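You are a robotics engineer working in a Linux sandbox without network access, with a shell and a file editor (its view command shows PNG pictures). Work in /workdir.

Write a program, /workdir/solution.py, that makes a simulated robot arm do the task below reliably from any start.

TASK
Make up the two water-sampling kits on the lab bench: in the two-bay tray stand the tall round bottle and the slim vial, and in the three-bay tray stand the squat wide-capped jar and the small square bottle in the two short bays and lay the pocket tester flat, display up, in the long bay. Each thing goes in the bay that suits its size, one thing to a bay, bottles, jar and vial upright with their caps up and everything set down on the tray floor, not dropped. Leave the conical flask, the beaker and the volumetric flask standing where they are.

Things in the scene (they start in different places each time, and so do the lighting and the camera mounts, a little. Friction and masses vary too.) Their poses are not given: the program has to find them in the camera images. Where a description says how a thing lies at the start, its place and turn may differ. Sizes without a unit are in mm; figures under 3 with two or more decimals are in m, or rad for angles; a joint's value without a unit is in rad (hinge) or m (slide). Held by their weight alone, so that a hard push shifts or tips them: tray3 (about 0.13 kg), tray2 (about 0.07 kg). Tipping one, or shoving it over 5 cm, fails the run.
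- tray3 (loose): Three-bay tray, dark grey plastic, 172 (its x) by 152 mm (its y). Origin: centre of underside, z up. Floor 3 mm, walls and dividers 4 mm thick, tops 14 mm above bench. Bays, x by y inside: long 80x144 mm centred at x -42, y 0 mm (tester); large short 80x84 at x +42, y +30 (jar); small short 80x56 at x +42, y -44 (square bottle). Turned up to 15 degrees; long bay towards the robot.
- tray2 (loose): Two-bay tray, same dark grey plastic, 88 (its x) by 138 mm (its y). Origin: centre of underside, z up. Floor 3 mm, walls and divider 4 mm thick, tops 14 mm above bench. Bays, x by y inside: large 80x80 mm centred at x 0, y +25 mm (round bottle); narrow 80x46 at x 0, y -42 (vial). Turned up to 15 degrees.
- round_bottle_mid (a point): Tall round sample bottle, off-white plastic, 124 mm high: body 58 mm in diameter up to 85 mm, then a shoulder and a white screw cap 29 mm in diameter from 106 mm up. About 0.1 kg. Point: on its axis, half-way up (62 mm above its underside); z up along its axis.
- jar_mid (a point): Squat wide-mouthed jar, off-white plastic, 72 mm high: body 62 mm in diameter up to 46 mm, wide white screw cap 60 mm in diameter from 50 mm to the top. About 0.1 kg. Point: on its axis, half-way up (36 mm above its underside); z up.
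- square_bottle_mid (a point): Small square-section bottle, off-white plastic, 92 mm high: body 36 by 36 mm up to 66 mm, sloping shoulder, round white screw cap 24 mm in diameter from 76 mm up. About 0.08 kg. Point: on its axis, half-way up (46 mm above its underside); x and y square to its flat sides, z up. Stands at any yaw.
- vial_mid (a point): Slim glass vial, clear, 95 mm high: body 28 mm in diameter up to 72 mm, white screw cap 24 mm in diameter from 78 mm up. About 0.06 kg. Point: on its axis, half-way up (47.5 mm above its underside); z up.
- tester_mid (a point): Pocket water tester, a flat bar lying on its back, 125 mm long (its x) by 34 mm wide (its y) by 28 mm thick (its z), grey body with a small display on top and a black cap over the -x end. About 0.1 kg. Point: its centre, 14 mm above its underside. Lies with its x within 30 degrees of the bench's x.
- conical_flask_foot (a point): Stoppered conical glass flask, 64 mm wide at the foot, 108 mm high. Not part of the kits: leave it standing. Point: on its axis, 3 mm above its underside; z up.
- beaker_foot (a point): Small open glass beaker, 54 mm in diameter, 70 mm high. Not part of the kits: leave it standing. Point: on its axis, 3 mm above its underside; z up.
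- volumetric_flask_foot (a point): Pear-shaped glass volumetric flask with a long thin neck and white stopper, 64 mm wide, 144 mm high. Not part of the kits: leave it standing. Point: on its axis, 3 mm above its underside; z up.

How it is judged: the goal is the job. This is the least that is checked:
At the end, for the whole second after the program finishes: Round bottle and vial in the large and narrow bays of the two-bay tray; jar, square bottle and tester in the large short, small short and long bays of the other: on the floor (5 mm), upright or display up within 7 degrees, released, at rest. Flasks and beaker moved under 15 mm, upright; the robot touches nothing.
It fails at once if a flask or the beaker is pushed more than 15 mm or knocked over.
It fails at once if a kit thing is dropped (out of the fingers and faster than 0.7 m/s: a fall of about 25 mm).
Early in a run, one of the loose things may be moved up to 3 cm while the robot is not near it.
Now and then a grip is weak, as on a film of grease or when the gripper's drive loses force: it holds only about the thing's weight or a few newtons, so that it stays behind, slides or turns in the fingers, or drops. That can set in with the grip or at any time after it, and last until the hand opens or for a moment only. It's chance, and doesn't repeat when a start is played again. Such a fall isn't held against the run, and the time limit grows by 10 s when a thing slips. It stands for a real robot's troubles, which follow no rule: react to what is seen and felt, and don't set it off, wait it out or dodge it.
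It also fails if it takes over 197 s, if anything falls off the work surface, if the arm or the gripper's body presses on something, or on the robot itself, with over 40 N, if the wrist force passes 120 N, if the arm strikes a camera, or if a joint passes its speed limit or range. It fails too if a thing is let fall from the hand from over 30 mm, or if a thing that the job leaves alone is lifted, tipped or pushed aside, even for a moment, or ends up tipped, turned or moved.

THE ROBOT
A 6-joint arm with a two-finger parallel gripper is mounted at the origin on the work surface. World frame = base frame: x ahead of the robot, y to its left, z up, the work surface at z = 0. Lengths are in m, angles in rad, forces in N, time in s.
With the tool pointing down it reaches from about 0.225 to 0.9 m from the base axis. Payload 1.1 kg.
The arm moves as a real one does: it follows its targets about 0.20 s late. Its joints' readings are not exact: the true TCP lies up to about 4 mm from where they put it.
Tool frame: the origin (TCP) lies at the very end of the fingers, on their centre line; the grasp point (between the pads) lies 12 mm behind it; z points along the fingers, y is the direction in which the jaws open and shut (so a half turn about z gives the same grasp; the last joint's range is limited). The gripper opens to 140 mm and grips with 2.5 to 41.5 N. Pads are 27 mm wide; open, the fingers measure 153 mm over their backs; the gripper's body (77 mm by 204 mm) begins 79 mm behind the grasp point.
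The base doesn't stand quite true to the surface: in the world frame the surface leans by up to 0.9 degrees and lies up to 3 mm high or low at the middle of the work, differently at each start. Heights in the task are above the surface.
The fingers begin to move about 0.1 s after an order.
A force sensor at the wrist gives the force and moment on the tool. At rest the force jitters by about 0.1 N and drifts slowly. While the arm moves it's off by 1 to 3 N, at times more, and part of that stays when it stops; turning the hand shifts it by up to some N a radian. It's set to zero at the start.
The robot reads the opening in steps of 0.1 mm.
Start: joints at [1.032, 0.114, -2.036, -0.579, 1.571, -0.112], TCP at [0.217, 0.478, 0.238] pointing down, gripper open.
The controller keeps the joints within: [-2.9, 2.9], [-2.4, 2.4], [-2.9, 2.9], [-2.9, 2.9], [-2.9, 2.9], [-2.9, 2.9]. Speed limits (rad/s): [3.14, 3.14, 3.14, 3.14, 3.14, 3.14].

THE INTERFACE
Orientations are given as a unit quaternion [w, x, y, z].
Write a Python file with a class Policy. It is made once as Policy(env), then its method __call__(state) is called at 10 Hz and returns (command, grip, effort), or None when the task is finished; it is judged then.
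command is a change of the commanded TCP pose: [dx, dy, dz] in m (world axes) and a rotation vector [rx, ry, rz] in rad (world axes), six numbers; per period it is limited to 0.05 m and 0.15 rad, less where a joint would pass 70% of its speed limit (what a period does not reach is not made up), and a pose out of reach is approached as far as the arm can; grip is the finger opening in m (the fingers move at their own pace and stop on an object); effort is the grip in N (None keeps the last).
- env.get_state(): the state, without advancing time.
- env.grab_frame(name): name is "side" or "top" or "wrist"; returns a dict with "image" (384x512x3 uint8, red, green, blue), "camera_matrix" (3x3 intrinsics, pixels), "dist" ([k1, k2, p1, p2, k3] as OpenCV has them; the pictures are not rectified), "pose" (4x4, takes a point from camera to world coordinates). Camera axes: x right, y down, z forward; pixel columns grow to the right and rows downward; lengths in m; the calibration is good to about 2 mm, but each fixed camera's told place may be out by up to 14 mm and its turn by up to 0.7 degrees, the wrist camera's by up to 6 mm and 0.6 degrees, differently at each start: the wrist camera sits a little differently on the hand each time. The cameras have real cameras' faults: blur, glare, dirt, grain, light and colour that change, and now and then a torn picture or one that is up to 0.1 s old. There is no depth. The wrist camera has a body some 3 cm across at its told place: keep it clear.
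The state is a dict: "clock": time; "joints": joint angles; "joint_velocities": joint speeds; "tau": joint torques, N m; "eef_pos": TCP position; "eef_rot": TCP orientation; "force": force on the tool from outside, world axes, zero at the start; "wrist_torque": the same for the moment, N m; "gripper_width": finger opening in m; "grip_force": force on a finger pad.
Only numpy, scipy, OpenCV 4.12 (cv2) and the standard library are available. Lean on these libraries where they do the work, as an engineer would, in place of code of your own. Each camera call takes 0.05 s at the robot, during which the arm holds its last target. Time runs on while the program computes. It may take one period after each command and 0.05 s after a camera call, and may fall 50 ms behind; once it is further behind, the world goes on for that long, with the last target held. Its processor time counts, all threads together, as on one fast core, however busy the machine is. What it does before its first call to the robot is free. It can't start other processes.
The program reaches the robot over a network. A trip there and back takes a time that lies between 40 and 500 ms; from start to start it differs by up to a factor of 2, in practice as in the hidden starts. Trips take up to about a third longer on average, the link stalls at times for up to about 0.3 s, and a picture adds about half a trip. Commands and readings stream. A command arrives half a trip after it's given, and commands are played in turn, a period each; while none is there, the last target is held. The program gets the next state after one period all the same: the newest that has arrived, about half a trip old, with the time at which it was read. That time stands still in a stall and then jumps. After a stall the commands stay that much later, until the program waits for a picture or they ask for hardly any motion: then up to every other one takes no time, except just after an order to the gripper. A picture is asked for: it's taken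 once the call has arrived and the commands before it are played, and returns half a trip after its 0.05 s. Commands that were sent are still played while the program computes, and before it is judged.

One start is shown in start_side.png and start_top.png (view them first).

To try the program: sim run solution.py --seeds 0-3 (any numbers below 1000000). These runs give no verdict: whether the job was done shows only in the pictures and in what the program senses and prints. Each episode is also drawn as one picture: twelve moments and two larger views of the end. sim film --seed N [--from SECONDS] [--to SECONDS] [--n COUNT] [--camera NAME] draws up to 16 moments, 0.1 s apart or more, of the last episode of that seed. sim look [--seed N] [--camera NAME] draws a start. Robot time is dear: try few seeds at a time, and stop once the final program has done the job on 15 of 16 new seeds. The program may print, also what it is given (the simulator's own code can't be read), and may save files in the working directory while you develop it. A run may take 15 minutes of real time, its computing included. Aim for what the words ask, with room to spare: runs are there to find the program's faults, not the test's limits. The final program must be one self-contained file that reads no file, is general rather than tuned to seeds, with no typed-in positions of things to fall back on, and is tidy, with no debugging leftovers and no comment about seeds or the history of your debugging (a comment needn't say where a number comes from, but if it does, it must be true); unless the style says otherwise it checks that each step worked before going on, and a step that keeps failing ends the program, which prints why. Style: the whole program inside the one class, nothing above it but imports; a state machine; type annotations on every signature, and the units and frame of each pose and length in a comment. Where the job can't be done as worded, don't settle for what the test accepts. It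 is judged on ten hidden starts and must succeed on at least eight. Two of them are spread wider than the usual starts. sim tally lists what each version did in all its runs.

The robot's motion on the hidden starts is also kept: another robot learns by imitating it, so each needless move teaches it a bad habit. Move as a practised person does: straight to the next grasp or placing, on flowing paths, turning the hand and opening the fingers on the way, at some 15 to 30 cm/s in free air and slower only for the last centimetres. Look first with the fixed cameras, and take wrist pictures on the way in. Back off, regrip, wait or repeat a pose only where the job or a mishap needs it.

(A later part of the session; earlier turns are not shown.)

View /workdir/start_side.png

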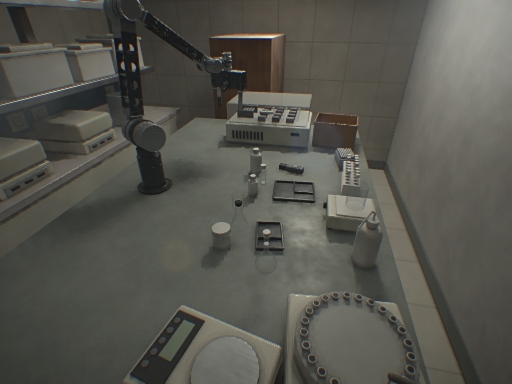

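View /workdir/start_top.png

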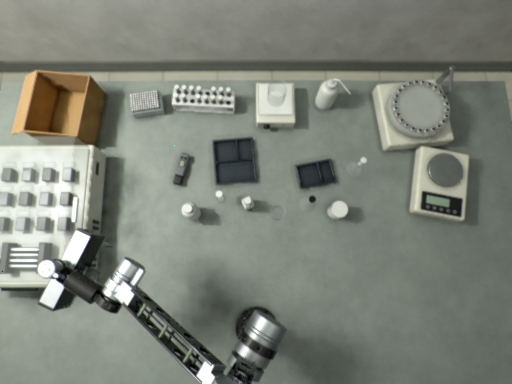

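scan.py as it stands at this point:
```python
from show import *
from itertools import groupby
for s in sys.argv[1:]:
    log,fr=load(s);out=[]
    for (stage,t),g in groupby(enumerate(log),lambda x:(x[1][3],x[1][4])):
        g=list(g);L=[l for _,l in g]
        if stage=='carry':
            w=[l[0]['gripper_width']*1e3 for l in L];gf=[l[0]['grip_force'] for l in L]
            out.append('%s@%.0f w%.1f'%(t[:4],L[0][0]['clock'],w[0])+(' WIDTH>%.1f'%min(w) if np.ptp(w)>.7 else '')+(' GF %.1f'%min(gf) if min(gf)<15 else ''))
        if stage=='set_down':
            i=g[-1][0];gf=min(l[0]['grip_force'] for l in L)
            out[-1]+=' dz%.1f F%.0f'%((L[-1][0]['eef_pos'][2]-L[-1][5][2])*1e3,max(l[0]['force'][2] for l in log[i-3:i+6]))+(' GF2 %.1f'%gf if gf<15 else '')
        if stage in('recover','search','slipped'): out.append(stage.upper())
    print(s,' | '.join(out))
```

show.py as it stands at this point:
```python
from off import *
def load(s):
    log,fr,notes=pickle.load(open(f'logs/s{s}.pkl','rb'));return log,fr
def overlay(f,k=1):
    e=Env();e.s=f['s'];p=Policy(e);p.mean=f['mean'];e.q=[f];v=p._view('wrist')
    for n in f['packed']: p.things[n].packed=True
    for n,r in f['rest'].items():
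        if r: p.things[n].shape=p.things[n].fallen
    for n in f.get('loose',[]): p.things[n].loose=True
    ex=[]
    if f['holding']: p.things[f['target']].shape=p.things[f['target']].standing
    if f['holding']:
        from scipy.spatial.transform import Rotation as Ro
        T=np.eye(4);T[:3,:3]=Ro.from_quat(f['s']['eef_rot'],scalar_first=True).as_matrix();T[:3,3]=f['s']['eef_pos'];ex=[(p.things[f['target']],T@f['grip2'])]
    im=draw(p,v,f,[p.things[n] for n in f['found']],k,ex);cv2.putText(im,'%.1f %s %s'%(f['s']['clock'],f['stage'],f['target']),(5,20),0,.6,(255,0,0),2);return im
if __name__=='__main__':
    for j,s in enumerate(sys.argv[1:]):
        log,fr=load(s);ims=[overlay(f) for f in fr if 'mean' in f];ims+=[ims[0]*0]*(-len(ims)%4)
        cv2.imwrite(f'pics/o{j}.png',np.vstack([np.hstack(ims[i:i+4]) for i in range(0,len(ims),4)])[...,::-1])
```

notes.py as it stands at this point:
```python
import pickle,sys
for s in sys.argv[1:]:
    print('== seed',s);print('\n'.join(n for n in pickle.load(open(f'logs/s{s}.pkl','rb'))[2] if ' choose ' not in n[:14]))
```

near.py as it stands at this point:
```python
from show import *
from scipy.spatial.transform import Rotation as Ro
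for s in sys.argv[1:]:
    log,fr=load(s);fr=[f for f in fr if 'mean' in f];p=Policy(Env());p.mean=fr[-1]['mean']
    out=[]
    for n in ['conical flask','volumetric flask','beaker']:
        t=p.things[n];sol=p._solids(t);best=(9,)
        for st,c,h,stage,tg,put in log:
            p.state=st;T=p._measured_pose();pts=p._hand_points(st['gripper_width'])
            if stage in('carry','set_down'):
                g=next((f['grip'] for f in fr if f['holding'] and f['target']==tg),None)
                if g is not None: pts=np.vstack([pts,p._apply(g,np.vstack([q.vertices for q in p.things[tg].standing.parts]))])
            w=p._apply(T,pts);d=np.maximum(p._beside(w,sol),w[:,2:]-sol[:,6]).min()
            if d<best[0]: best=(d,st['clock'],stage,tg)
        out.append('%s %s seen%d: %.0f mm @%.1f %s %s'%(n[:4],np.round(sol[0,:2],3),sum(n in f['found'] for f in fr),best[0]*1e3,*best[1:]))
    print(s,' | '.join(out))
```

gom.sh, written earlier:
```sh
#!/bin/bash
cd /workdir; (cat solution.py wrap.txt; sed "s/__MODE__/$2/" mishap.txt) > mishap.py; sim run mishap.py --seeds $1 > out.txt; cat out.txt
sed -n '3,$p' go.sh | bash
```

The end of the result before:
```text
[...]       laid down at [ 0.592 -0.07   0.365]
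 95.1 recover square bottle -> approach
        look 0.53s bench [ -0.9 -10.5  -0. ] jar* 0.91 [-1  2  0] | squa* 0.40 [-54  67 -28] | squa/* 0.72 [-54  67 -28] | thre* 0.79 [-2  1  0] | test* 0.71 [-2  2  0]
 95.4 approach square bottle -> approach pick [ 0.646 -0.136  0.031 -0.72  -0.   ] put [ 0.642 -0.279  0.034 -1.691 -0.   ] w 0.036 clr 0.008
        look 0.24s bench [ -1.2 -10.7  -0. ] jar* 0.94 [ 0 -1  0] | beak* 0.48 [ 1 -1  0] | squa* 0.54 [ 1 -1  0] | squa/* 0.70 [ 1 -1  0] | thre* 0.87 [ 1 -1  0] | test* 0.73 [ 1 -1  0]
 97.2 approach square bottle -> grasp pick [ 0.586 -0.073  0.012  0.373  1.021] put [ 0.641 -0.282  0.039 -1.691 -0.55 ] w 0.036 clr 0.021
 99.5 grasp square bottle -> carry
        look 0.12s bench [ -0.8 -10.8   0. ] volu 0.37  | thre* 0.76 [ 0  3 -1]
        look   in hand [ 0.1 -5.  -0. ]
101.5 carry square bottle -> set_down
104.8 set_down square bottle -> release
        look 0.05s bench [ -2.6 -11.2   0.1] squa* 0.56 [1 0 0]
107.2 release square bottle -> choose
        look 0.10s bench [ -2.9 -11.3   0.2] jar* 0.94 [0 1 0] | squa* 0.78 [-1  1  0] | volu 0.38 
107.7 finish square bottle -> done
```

```bash
cd /workdir && python3 scan.py 13; OMP_NUM_THREADS=1 python3 show.py 13; sim film --seed 13 --from 33 --to 46 --n 12 --camera side; sim tally | tail -2
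```

View /workdir/pics/o0.png

View /workdir/pics/film_49_13.png

```text
13 jar@7 w61.7 WIDTH>52.8 GF 0.0 | SLIPPED | RECOVER | jar@12 w61.7 dz-0.6 F11 | RECOVER | roun@36 w57.3 dz3.0 F7 | RECOVER | vial@63 w27.3 dz-1.9 F8 | test@72 w34.0 WIDTH>25.2 GF 0.0 | SLIPPED | RECOVER | test@77 w34.0 dz-0.7 F12 | RECOVER | squa@102 w36.0 dz-6.4 F7
picture: /workdir/pics/part_0_13.png
version 6, mishap.py: 1 runs, on seeds 13; peak wrist force 13 N, highest fall 1 mm, largest shift of a thing to be left alone 0 mm
The program as it stands hasn't run.
```

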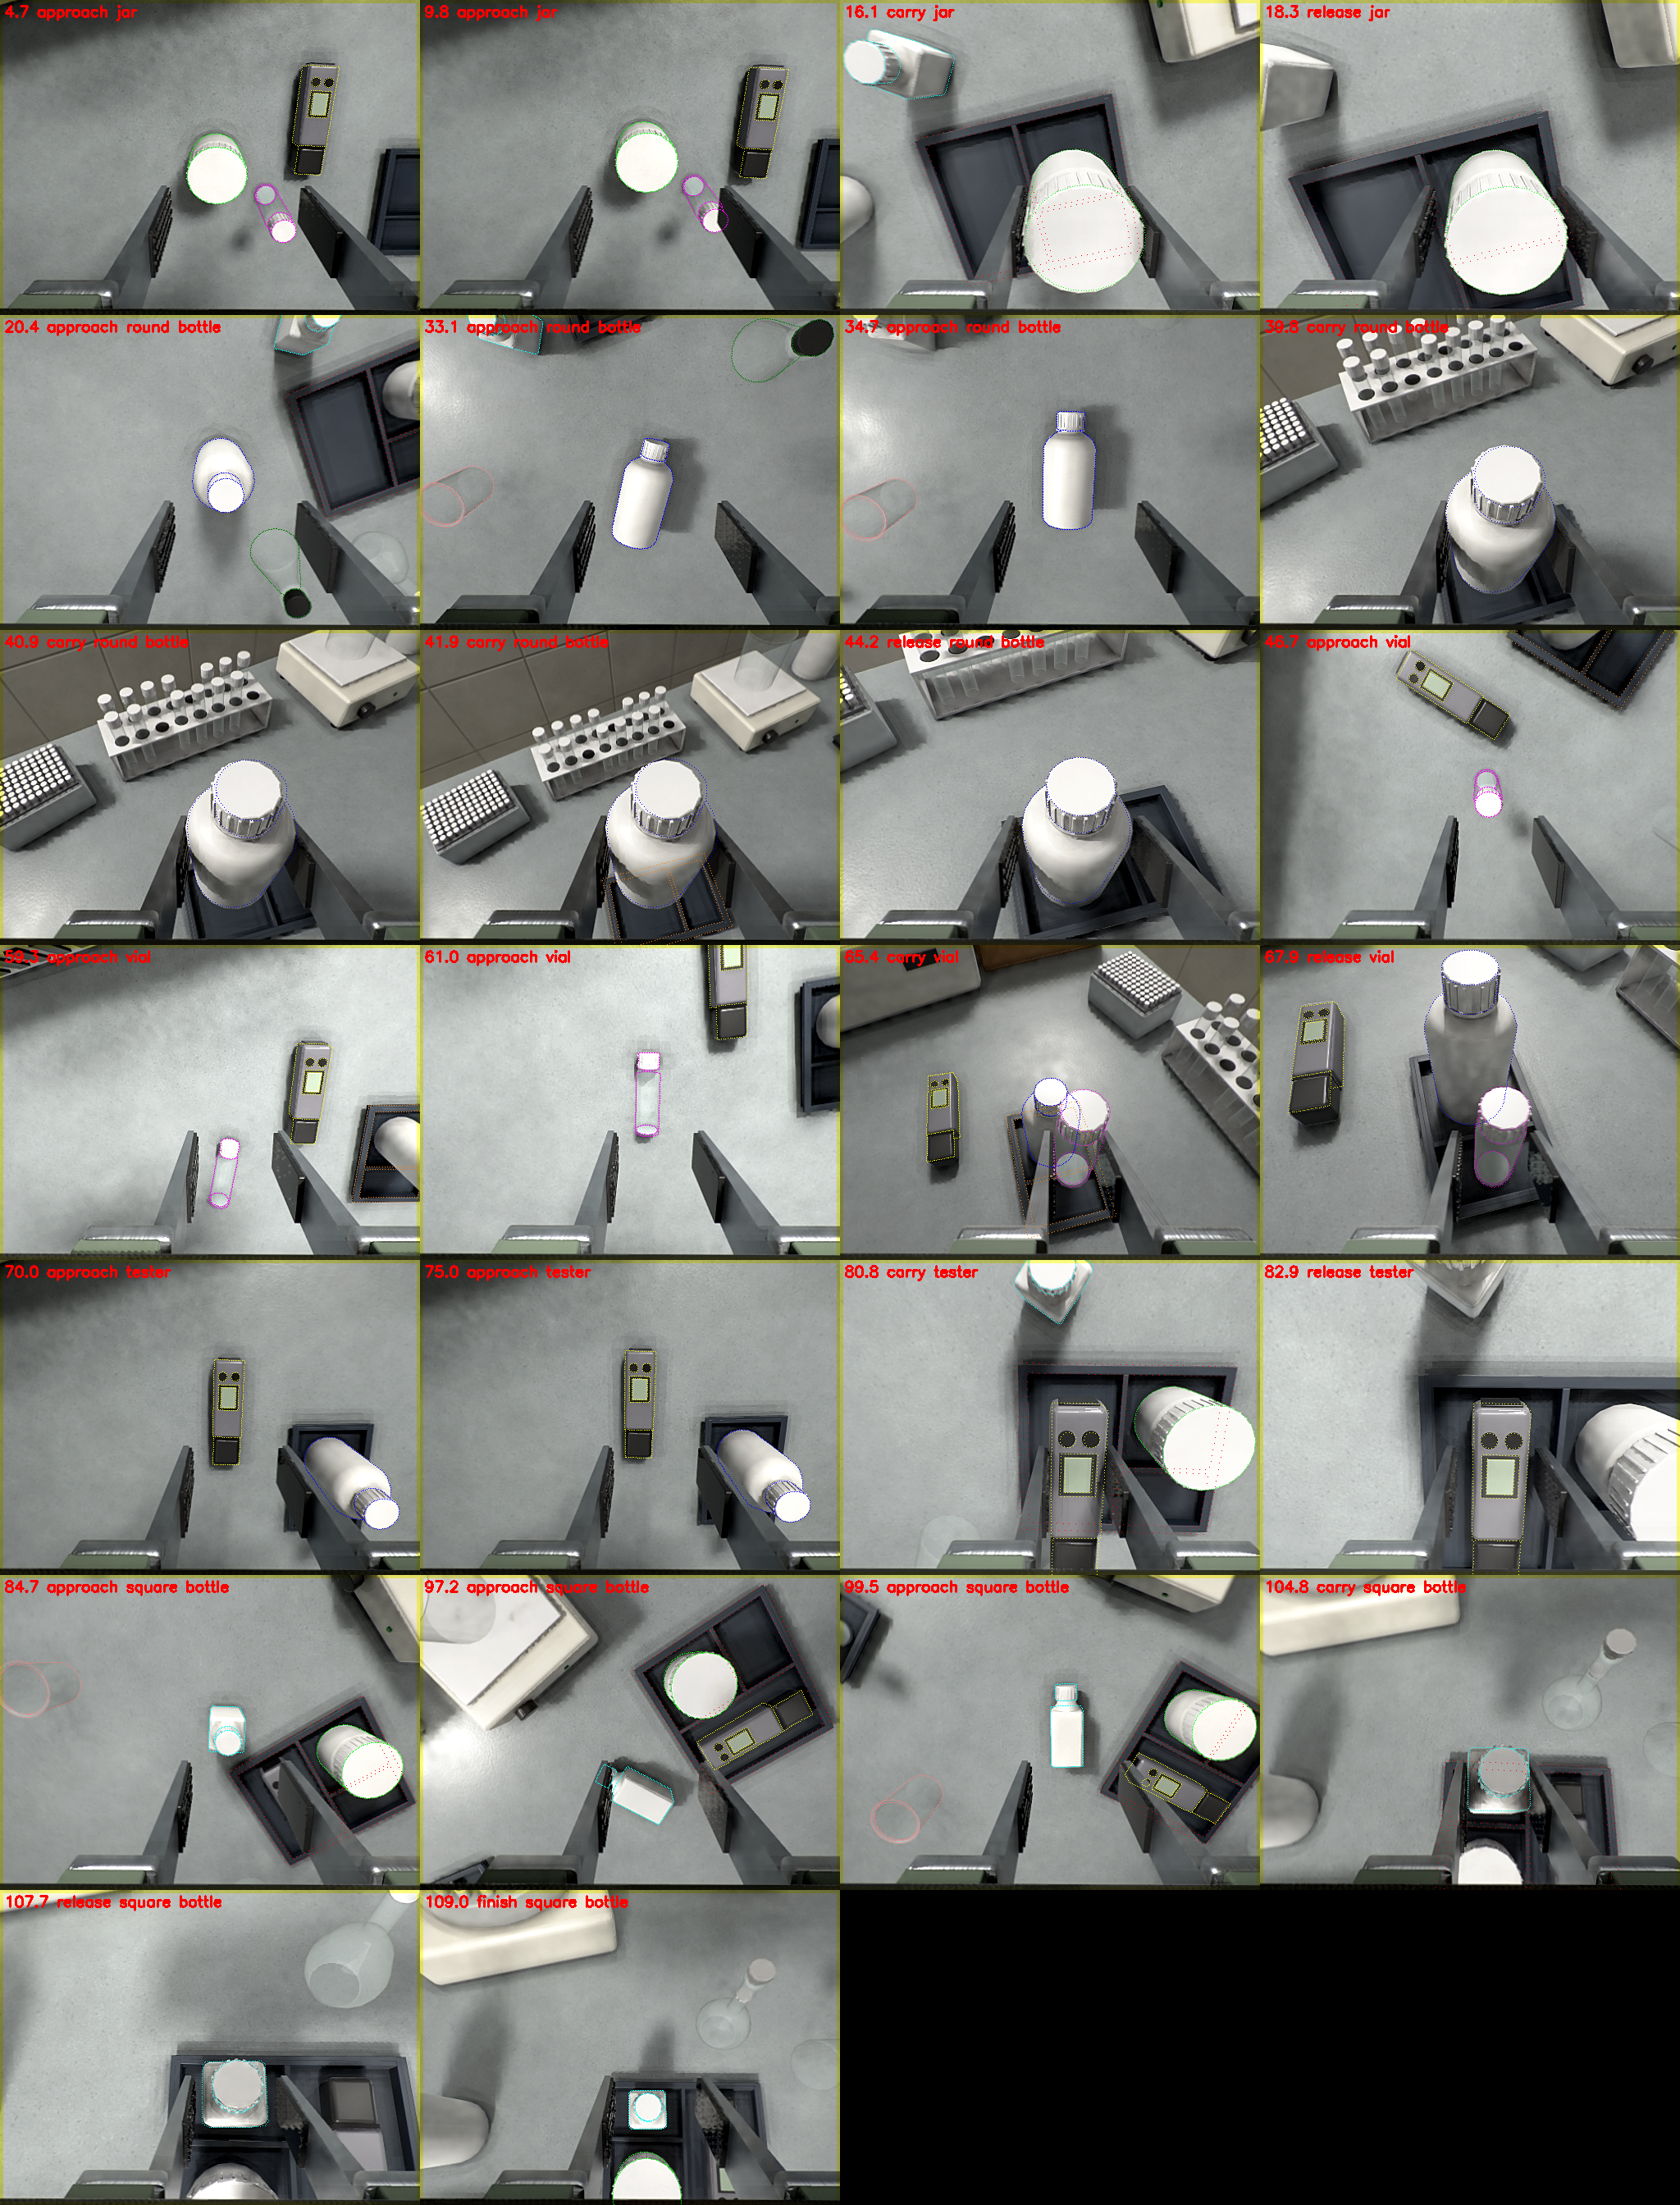

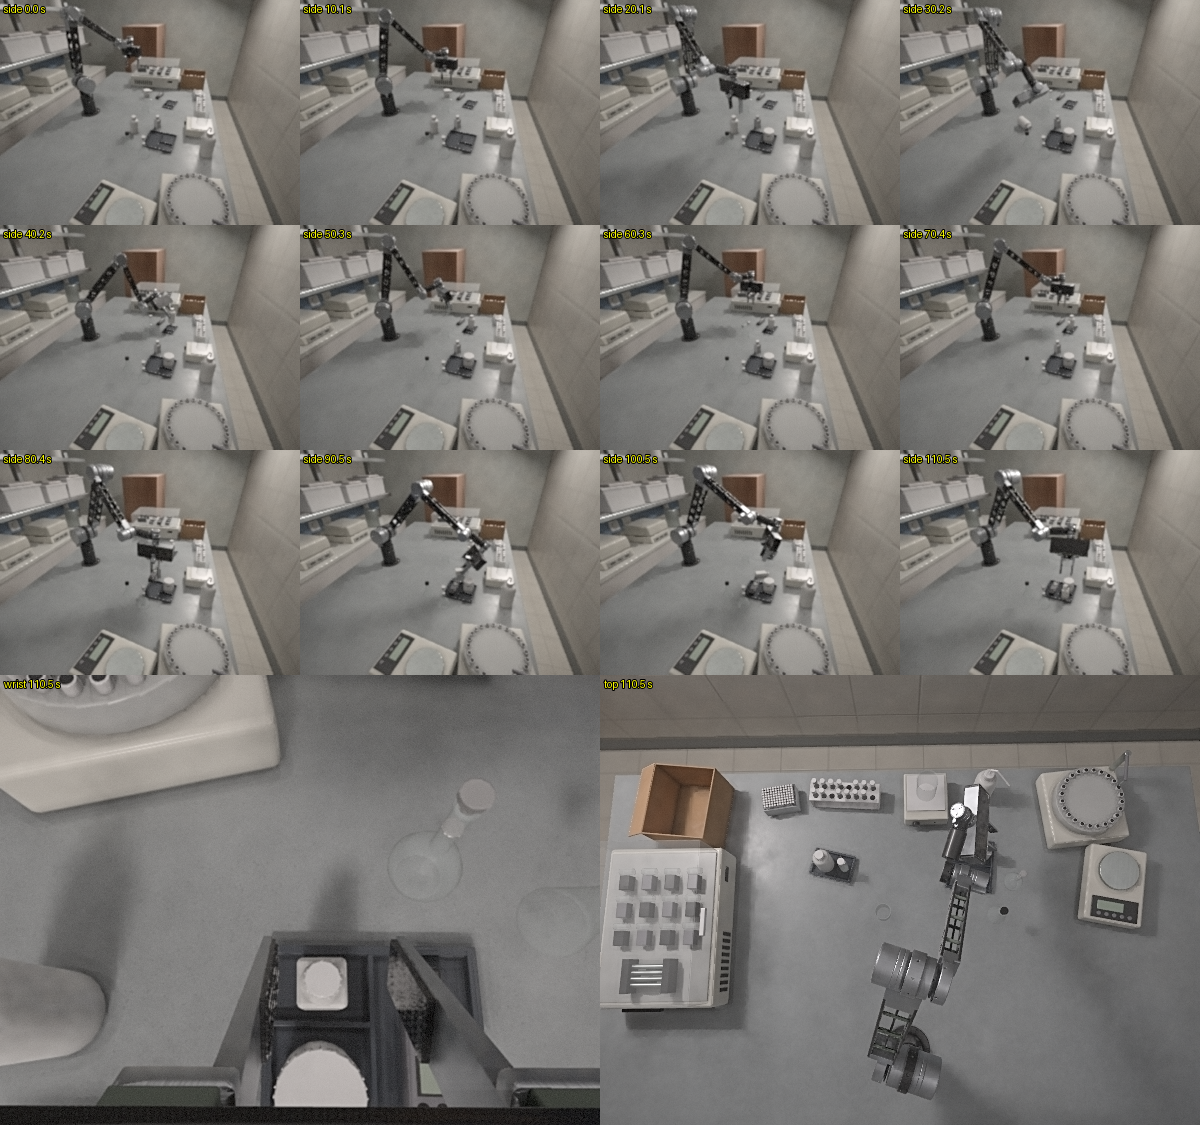

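```bash
cd /workdir && ./gom.sh 18 "{'round bottle':'stay','vial':'stay','jar':'lay','square bottle':'stay'}"; python3 notes.py 18 | cut -c1-220; python3 scan.py 18; OMP_NUM_THREADS=1 python3 near.py 18; OMP_NUM_THREADS=1 python3 show.py 18; sim tally | tail -2
```

View /workdir/pics/o0.png

```text
seed 18: ran (88.18 s, 7.94 s of it while the program computed)
  peaks (forces smoothed over 0.04 s; joint_speed as a share of its limit): {'wrist_N': 26.18, 'joint_speed': 0.69}
  printed:
    The square bottle slipped out of the fingers.
    The vial slid in the fingers.
    The round bottle slipped out of the fingers.
    laying jar [ 0.454 -0.222  1.289]
    Both kits are made up.
    LOG 124241288 sur app app gra car sli rec app gra car set rel app gra car sli car set car set rel app gra car sli rec app gra car set rel app gra car set rel app dow rec app app gra car set rel fin
seed 18 drawn, picture: /workdir/pics/film_50_18.png
1 run
== seed 18
  0.0 survey None -> choose
        look 0.74s bench [ 1.8  9.7 -3.9] squa* 0.66 [-60  40  -3] | roun* 0.73 [ -3 -11   1] | beak* 0.60 [475 103  -1] | two-* 0.71 [-7 -1 -1] | test 0.42 
        look 0.62s bench [ 2.2 12.5 -6.1] squa* 0.65 [0 0 0] | roun* 0.67 [0 0 0] | beak* 0.57 [0 0 0] | two-* 0.74 [0 0 0] | test 0.45 
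  1.1 approach tester -> choose pick [ 0.509  0.224  0.008  1.047 -0.   ] put [ 0.612 -0.224  0.011  1.361 -0.   ] w 0.034 clr 0.023
        look 0.41s bench [ 2.  13.6 -6.5] squa* 0.68 [-1 -1  0] | roun* 0.69 [-1 -1  0] | test* 0.78 [  9 229 124]
  6.6 approach square bottle -> grasp pick [ 0.444  0.348  0.034 -0.684 -0.   ] put [ 0.679 -0.287  0.045 -0.209 -0.   ] w 0.036 clr 0.046
  9.6 grasp square bottle -> carry
 11.9 carry square bottle -> slipped
 12.8 slipped square bottle -> recover
 13.4 recover square bottle -> approach
        look 0.54s bench [ 1.7 14.6 -6.1] roun* 0.66 [0 0 0] | squa* 0.68 [-4 10  0] | squa/* 0.38 [-4 10  0] | test* 0.83 [0 0 0]
 13.9 approach square bottle -> grasp pick [ 0.444  0.348  0.034 -0.686 -0.   ] put [ 0.679 -0.286  0.044 -0.209 -0.   ] w 0.036 clr 0.046
 14.9 grasp square bottle -> carry
        look 0.04s bench [ 0.4 15.2 -3.3] thre* 0.68 [ 3  1 -1]
        look   in hand [-0. -1.  0.]
 16.9 carry square bottle -> set_down
 21.3 set_down square bottle -> release
        look 0.09s bench [ 0.6 14.  -2.9] squa* 0.47 [ 3 -1  0] | thre* 0.57 [0 0 0]
 23.1 release square bottle -> choose
        look 0.04s bench [-0.5 19.  -1.7] jar* 0.89 [-6 -3  1] | vial* 0.78 [-3 -3  0] | coni* 0.72 [-1  0  0]
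 23.7 approach vial -> grasp pick [ 0.479 -0.146  0.042 -0.263 -0.   ] put [ 0.658  0.011  0.048 -0.233 -0.   ] w 0.028 clr 0.038
 25.9 grasp vial -> carry
 27.9 carry vial -> slipped
        look 0.05s bench [ 0.4 21.2 -0.6] two-* 0.75 [5 1 0]
        look   in hand [0. 0. 0.]
 28.8 slipped vial -> carry
        look 0.06s bench [ 0.1 20.1 -0.5] roun* 0.67 [-1  5  0] | two-* 0.78 [-1  0  0]
        look   in hand [0. 0. 0.]
 29.3 carry vial -> set_down
 30.9 set_down vial -> carry
        look 0.08s bench [-0.1 19.7  0. ] roun* 0.72 [-2  2  0] | thre* 0.69 [-3 -1  0] | two-* 0.80 [0 0 0]
        look   in hand [0. 0. 0.]
 32.2 carry vial -> set_down
 33.8 set_down vial -> release
        look 0.06s bench [-0.5 19.4 -0.1] vial* 0.51 [-15  -5  14] | two-* 0.79 [0 0 0]
 35.4 release vial -> choose
        look 0.07s bench [ 0.1 18.2  0.4] roun* 0.81 [-1 -5  0] | beak* 0.49 [-1 -2  0] | test* 0.82 [-1 -2  0]
 36.0 approach round bottle -> grasp pick [ 0.55   0.291  0.056  0.017 -0.   ] put [ 0.659  0.076  0.061  0.555 -0.   ] w 0.058 clr 0.019
 38.2 grasp round bottle -> carry
 40.1 carry round bottle -> slipped
 41.0 slipped round bottle -> recover
 41.6 recover round bottle -> approach
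        look 0.57s bench [ 0.3 18.2  0.4] roun* 0.83 [-5 10  0] | roun/* 0.50 [-5 10  0] | test* 0.78 [0 0 0]
 42.2 approach round bottle -> grasp pick [ 0.551  0.292  0.057  0.274 -0.   ] put [ 0.659  0.076  0.061  0.555 -0.   ] w 0.058 clr 0.019
 43.2 grasp round bottle -> carry
        look 0.05s bench [-0.2 17.9  0.5] two-* 0.81 [0 2 0]
        look   in hand [-0. -1.  0.]
 45.1 carry round bottle -> set_down
 47.5 set_down round bottle -> release
        look 0.06s bench [ 0.1 18.3  0.3] roun* 0.74 [1 0 0] | two-* 0.71 [ 0 -1  0]
 49.3 release round bottle -> choose
        look 0.04s bench [ 0.3 18.   0.6] test* 0.87 [ 0 -3  1]
 49.8 approach tester -> grasp pick [ 0.51   0.449  0.016  0.073 -0.   ] put [ 0.606 -0.229  0.02   1.355 -0.   ] w 0.034 clr 0.013
 52.7 grasp tester -> carry
        look 0.10s bench [ 0.6 17.1  0.5] jar* 0.88 [2 2 0] | squa* 0.66 [1 2 1] | thre* 0.65 [2 3 0]
        look   in hand [ 0. -1.  0.]
 54.3 carry tester -> set_down
 58.4 set_down tester -> release
        look 0.10s bench [ 0.6 17.4  0.5] thre* 0.57 [0 0 0] | test* 0.75 [1 0 0]
 60.1 release tester -> choose
        look 0.05s bench [ 0.5 17.1  0.4] jar* 0.88 [1 1 0] | test* 0.85 [1 1 0]
 60.6 approach jar -> grasp pick [ 0.436 -0.252  0.026  0.795 -0.   ] put [ 0.698 -0.214  0.033  0.828 -0.   ] w 0.062 clr 0.017
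      laid down at [ 0.454 -0.222  1.289]
 73.9 recover jar -> approach
        look 0.62s bench [-0.5 17.4  0.5] squa* 0.64 [ 0  0 -2] | volu* 0.54 [ 0 -4  0] | jar* 0.37 [-46   8 252] | jar//* 0.93 [-46   8 252] | thre* 0.63 [-1  0  0] | test* 0.76 [-1  0  0]
 74.2 approach jar -> approach pick [ 0.497 -0.235  0.027  0.533 -0.   ] put [ 0.698 -0.214  0.033  0.828 -0.   ] w 0.062 clr 0.017
        look 0.14s bench [-0.8 17.6  0.5] jar* 0.35 [ 1 -1  0] | jar//* 0.90 [ 1 -1  0] | thre* 0.62 [ 1 -1  0] | test* 0.73 [ 1 -1  0]
 75.9 approach jar -> grasp pick [ 0.453 -0.223  0.019  1.271 -0.771] put [ 0.701 -0.224  0.036  1.872  0.8  ] w 0.062 clr 0.014
 78.0 grasp jar -> carry
        look 0.15s bench [-1.4 17.2  0.6] squa* 0.68 [ 0 -3  1] | volu 0.38  | thre* 0.55 [-1  0  0] | test* 0.75 [-1 -1  0]
        look   in hand [-0.  2. -0.]
 79.8 carry jar -> set_down
 82.5 set_down jar -> release
        look 0.27s bench [-1.2 16.5  0.5] jar* 0.48 [1 0 0] | squa 0.48  | thre 0.44  | test* 0.50 [ 0 -2  0]
 84.3 release jar -> choose
        look 0.12s bench [-1.8 16.7  0.5] jar* 0.78 [-2  3  1] | squa 0.44  | volu 0.24  | test* 0.89 [0 2 0]
 84.8 finish jar -> done
18 squa@12 w36.0 WIDTH>30.1 GF 0.0 | SLIPPED | RECOVER | squa@17 w36.0 dz-3.9 F8 | vial@28 w27.4 WIDTH>22.9 GF 0.0 | SLIPPED | vial@29 w22.8 dz17.4 F27 | vial@32 w23.0 dz16.6 F24 | roun@40 w57.3 WIDTH>51.5 GF 0.0 | SLIPPED | RECOVER | roun@45 w57.8 dz-0.4 F9 | test@54 w33.9 dz-1.3 F11 | RECOVER | jar@80 w61.2 dz0.4 F7
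18 coni [ 0.424 -0.009] seen1: 34 mm @69.7 lay jar | volu [ 0.549 -0.378] seen1: 14 mm @80.0 carry jar | beak [0.476 0.101] seen3: 51 mm @18.8 carry square bottle
version 7, mishap.py: 1 runs, on seeds 18; peak wrist force 26 N, highest fall 0 mm, largest shift of a thing to be left alone 0 mm
The program as it stands hasn't run.
```

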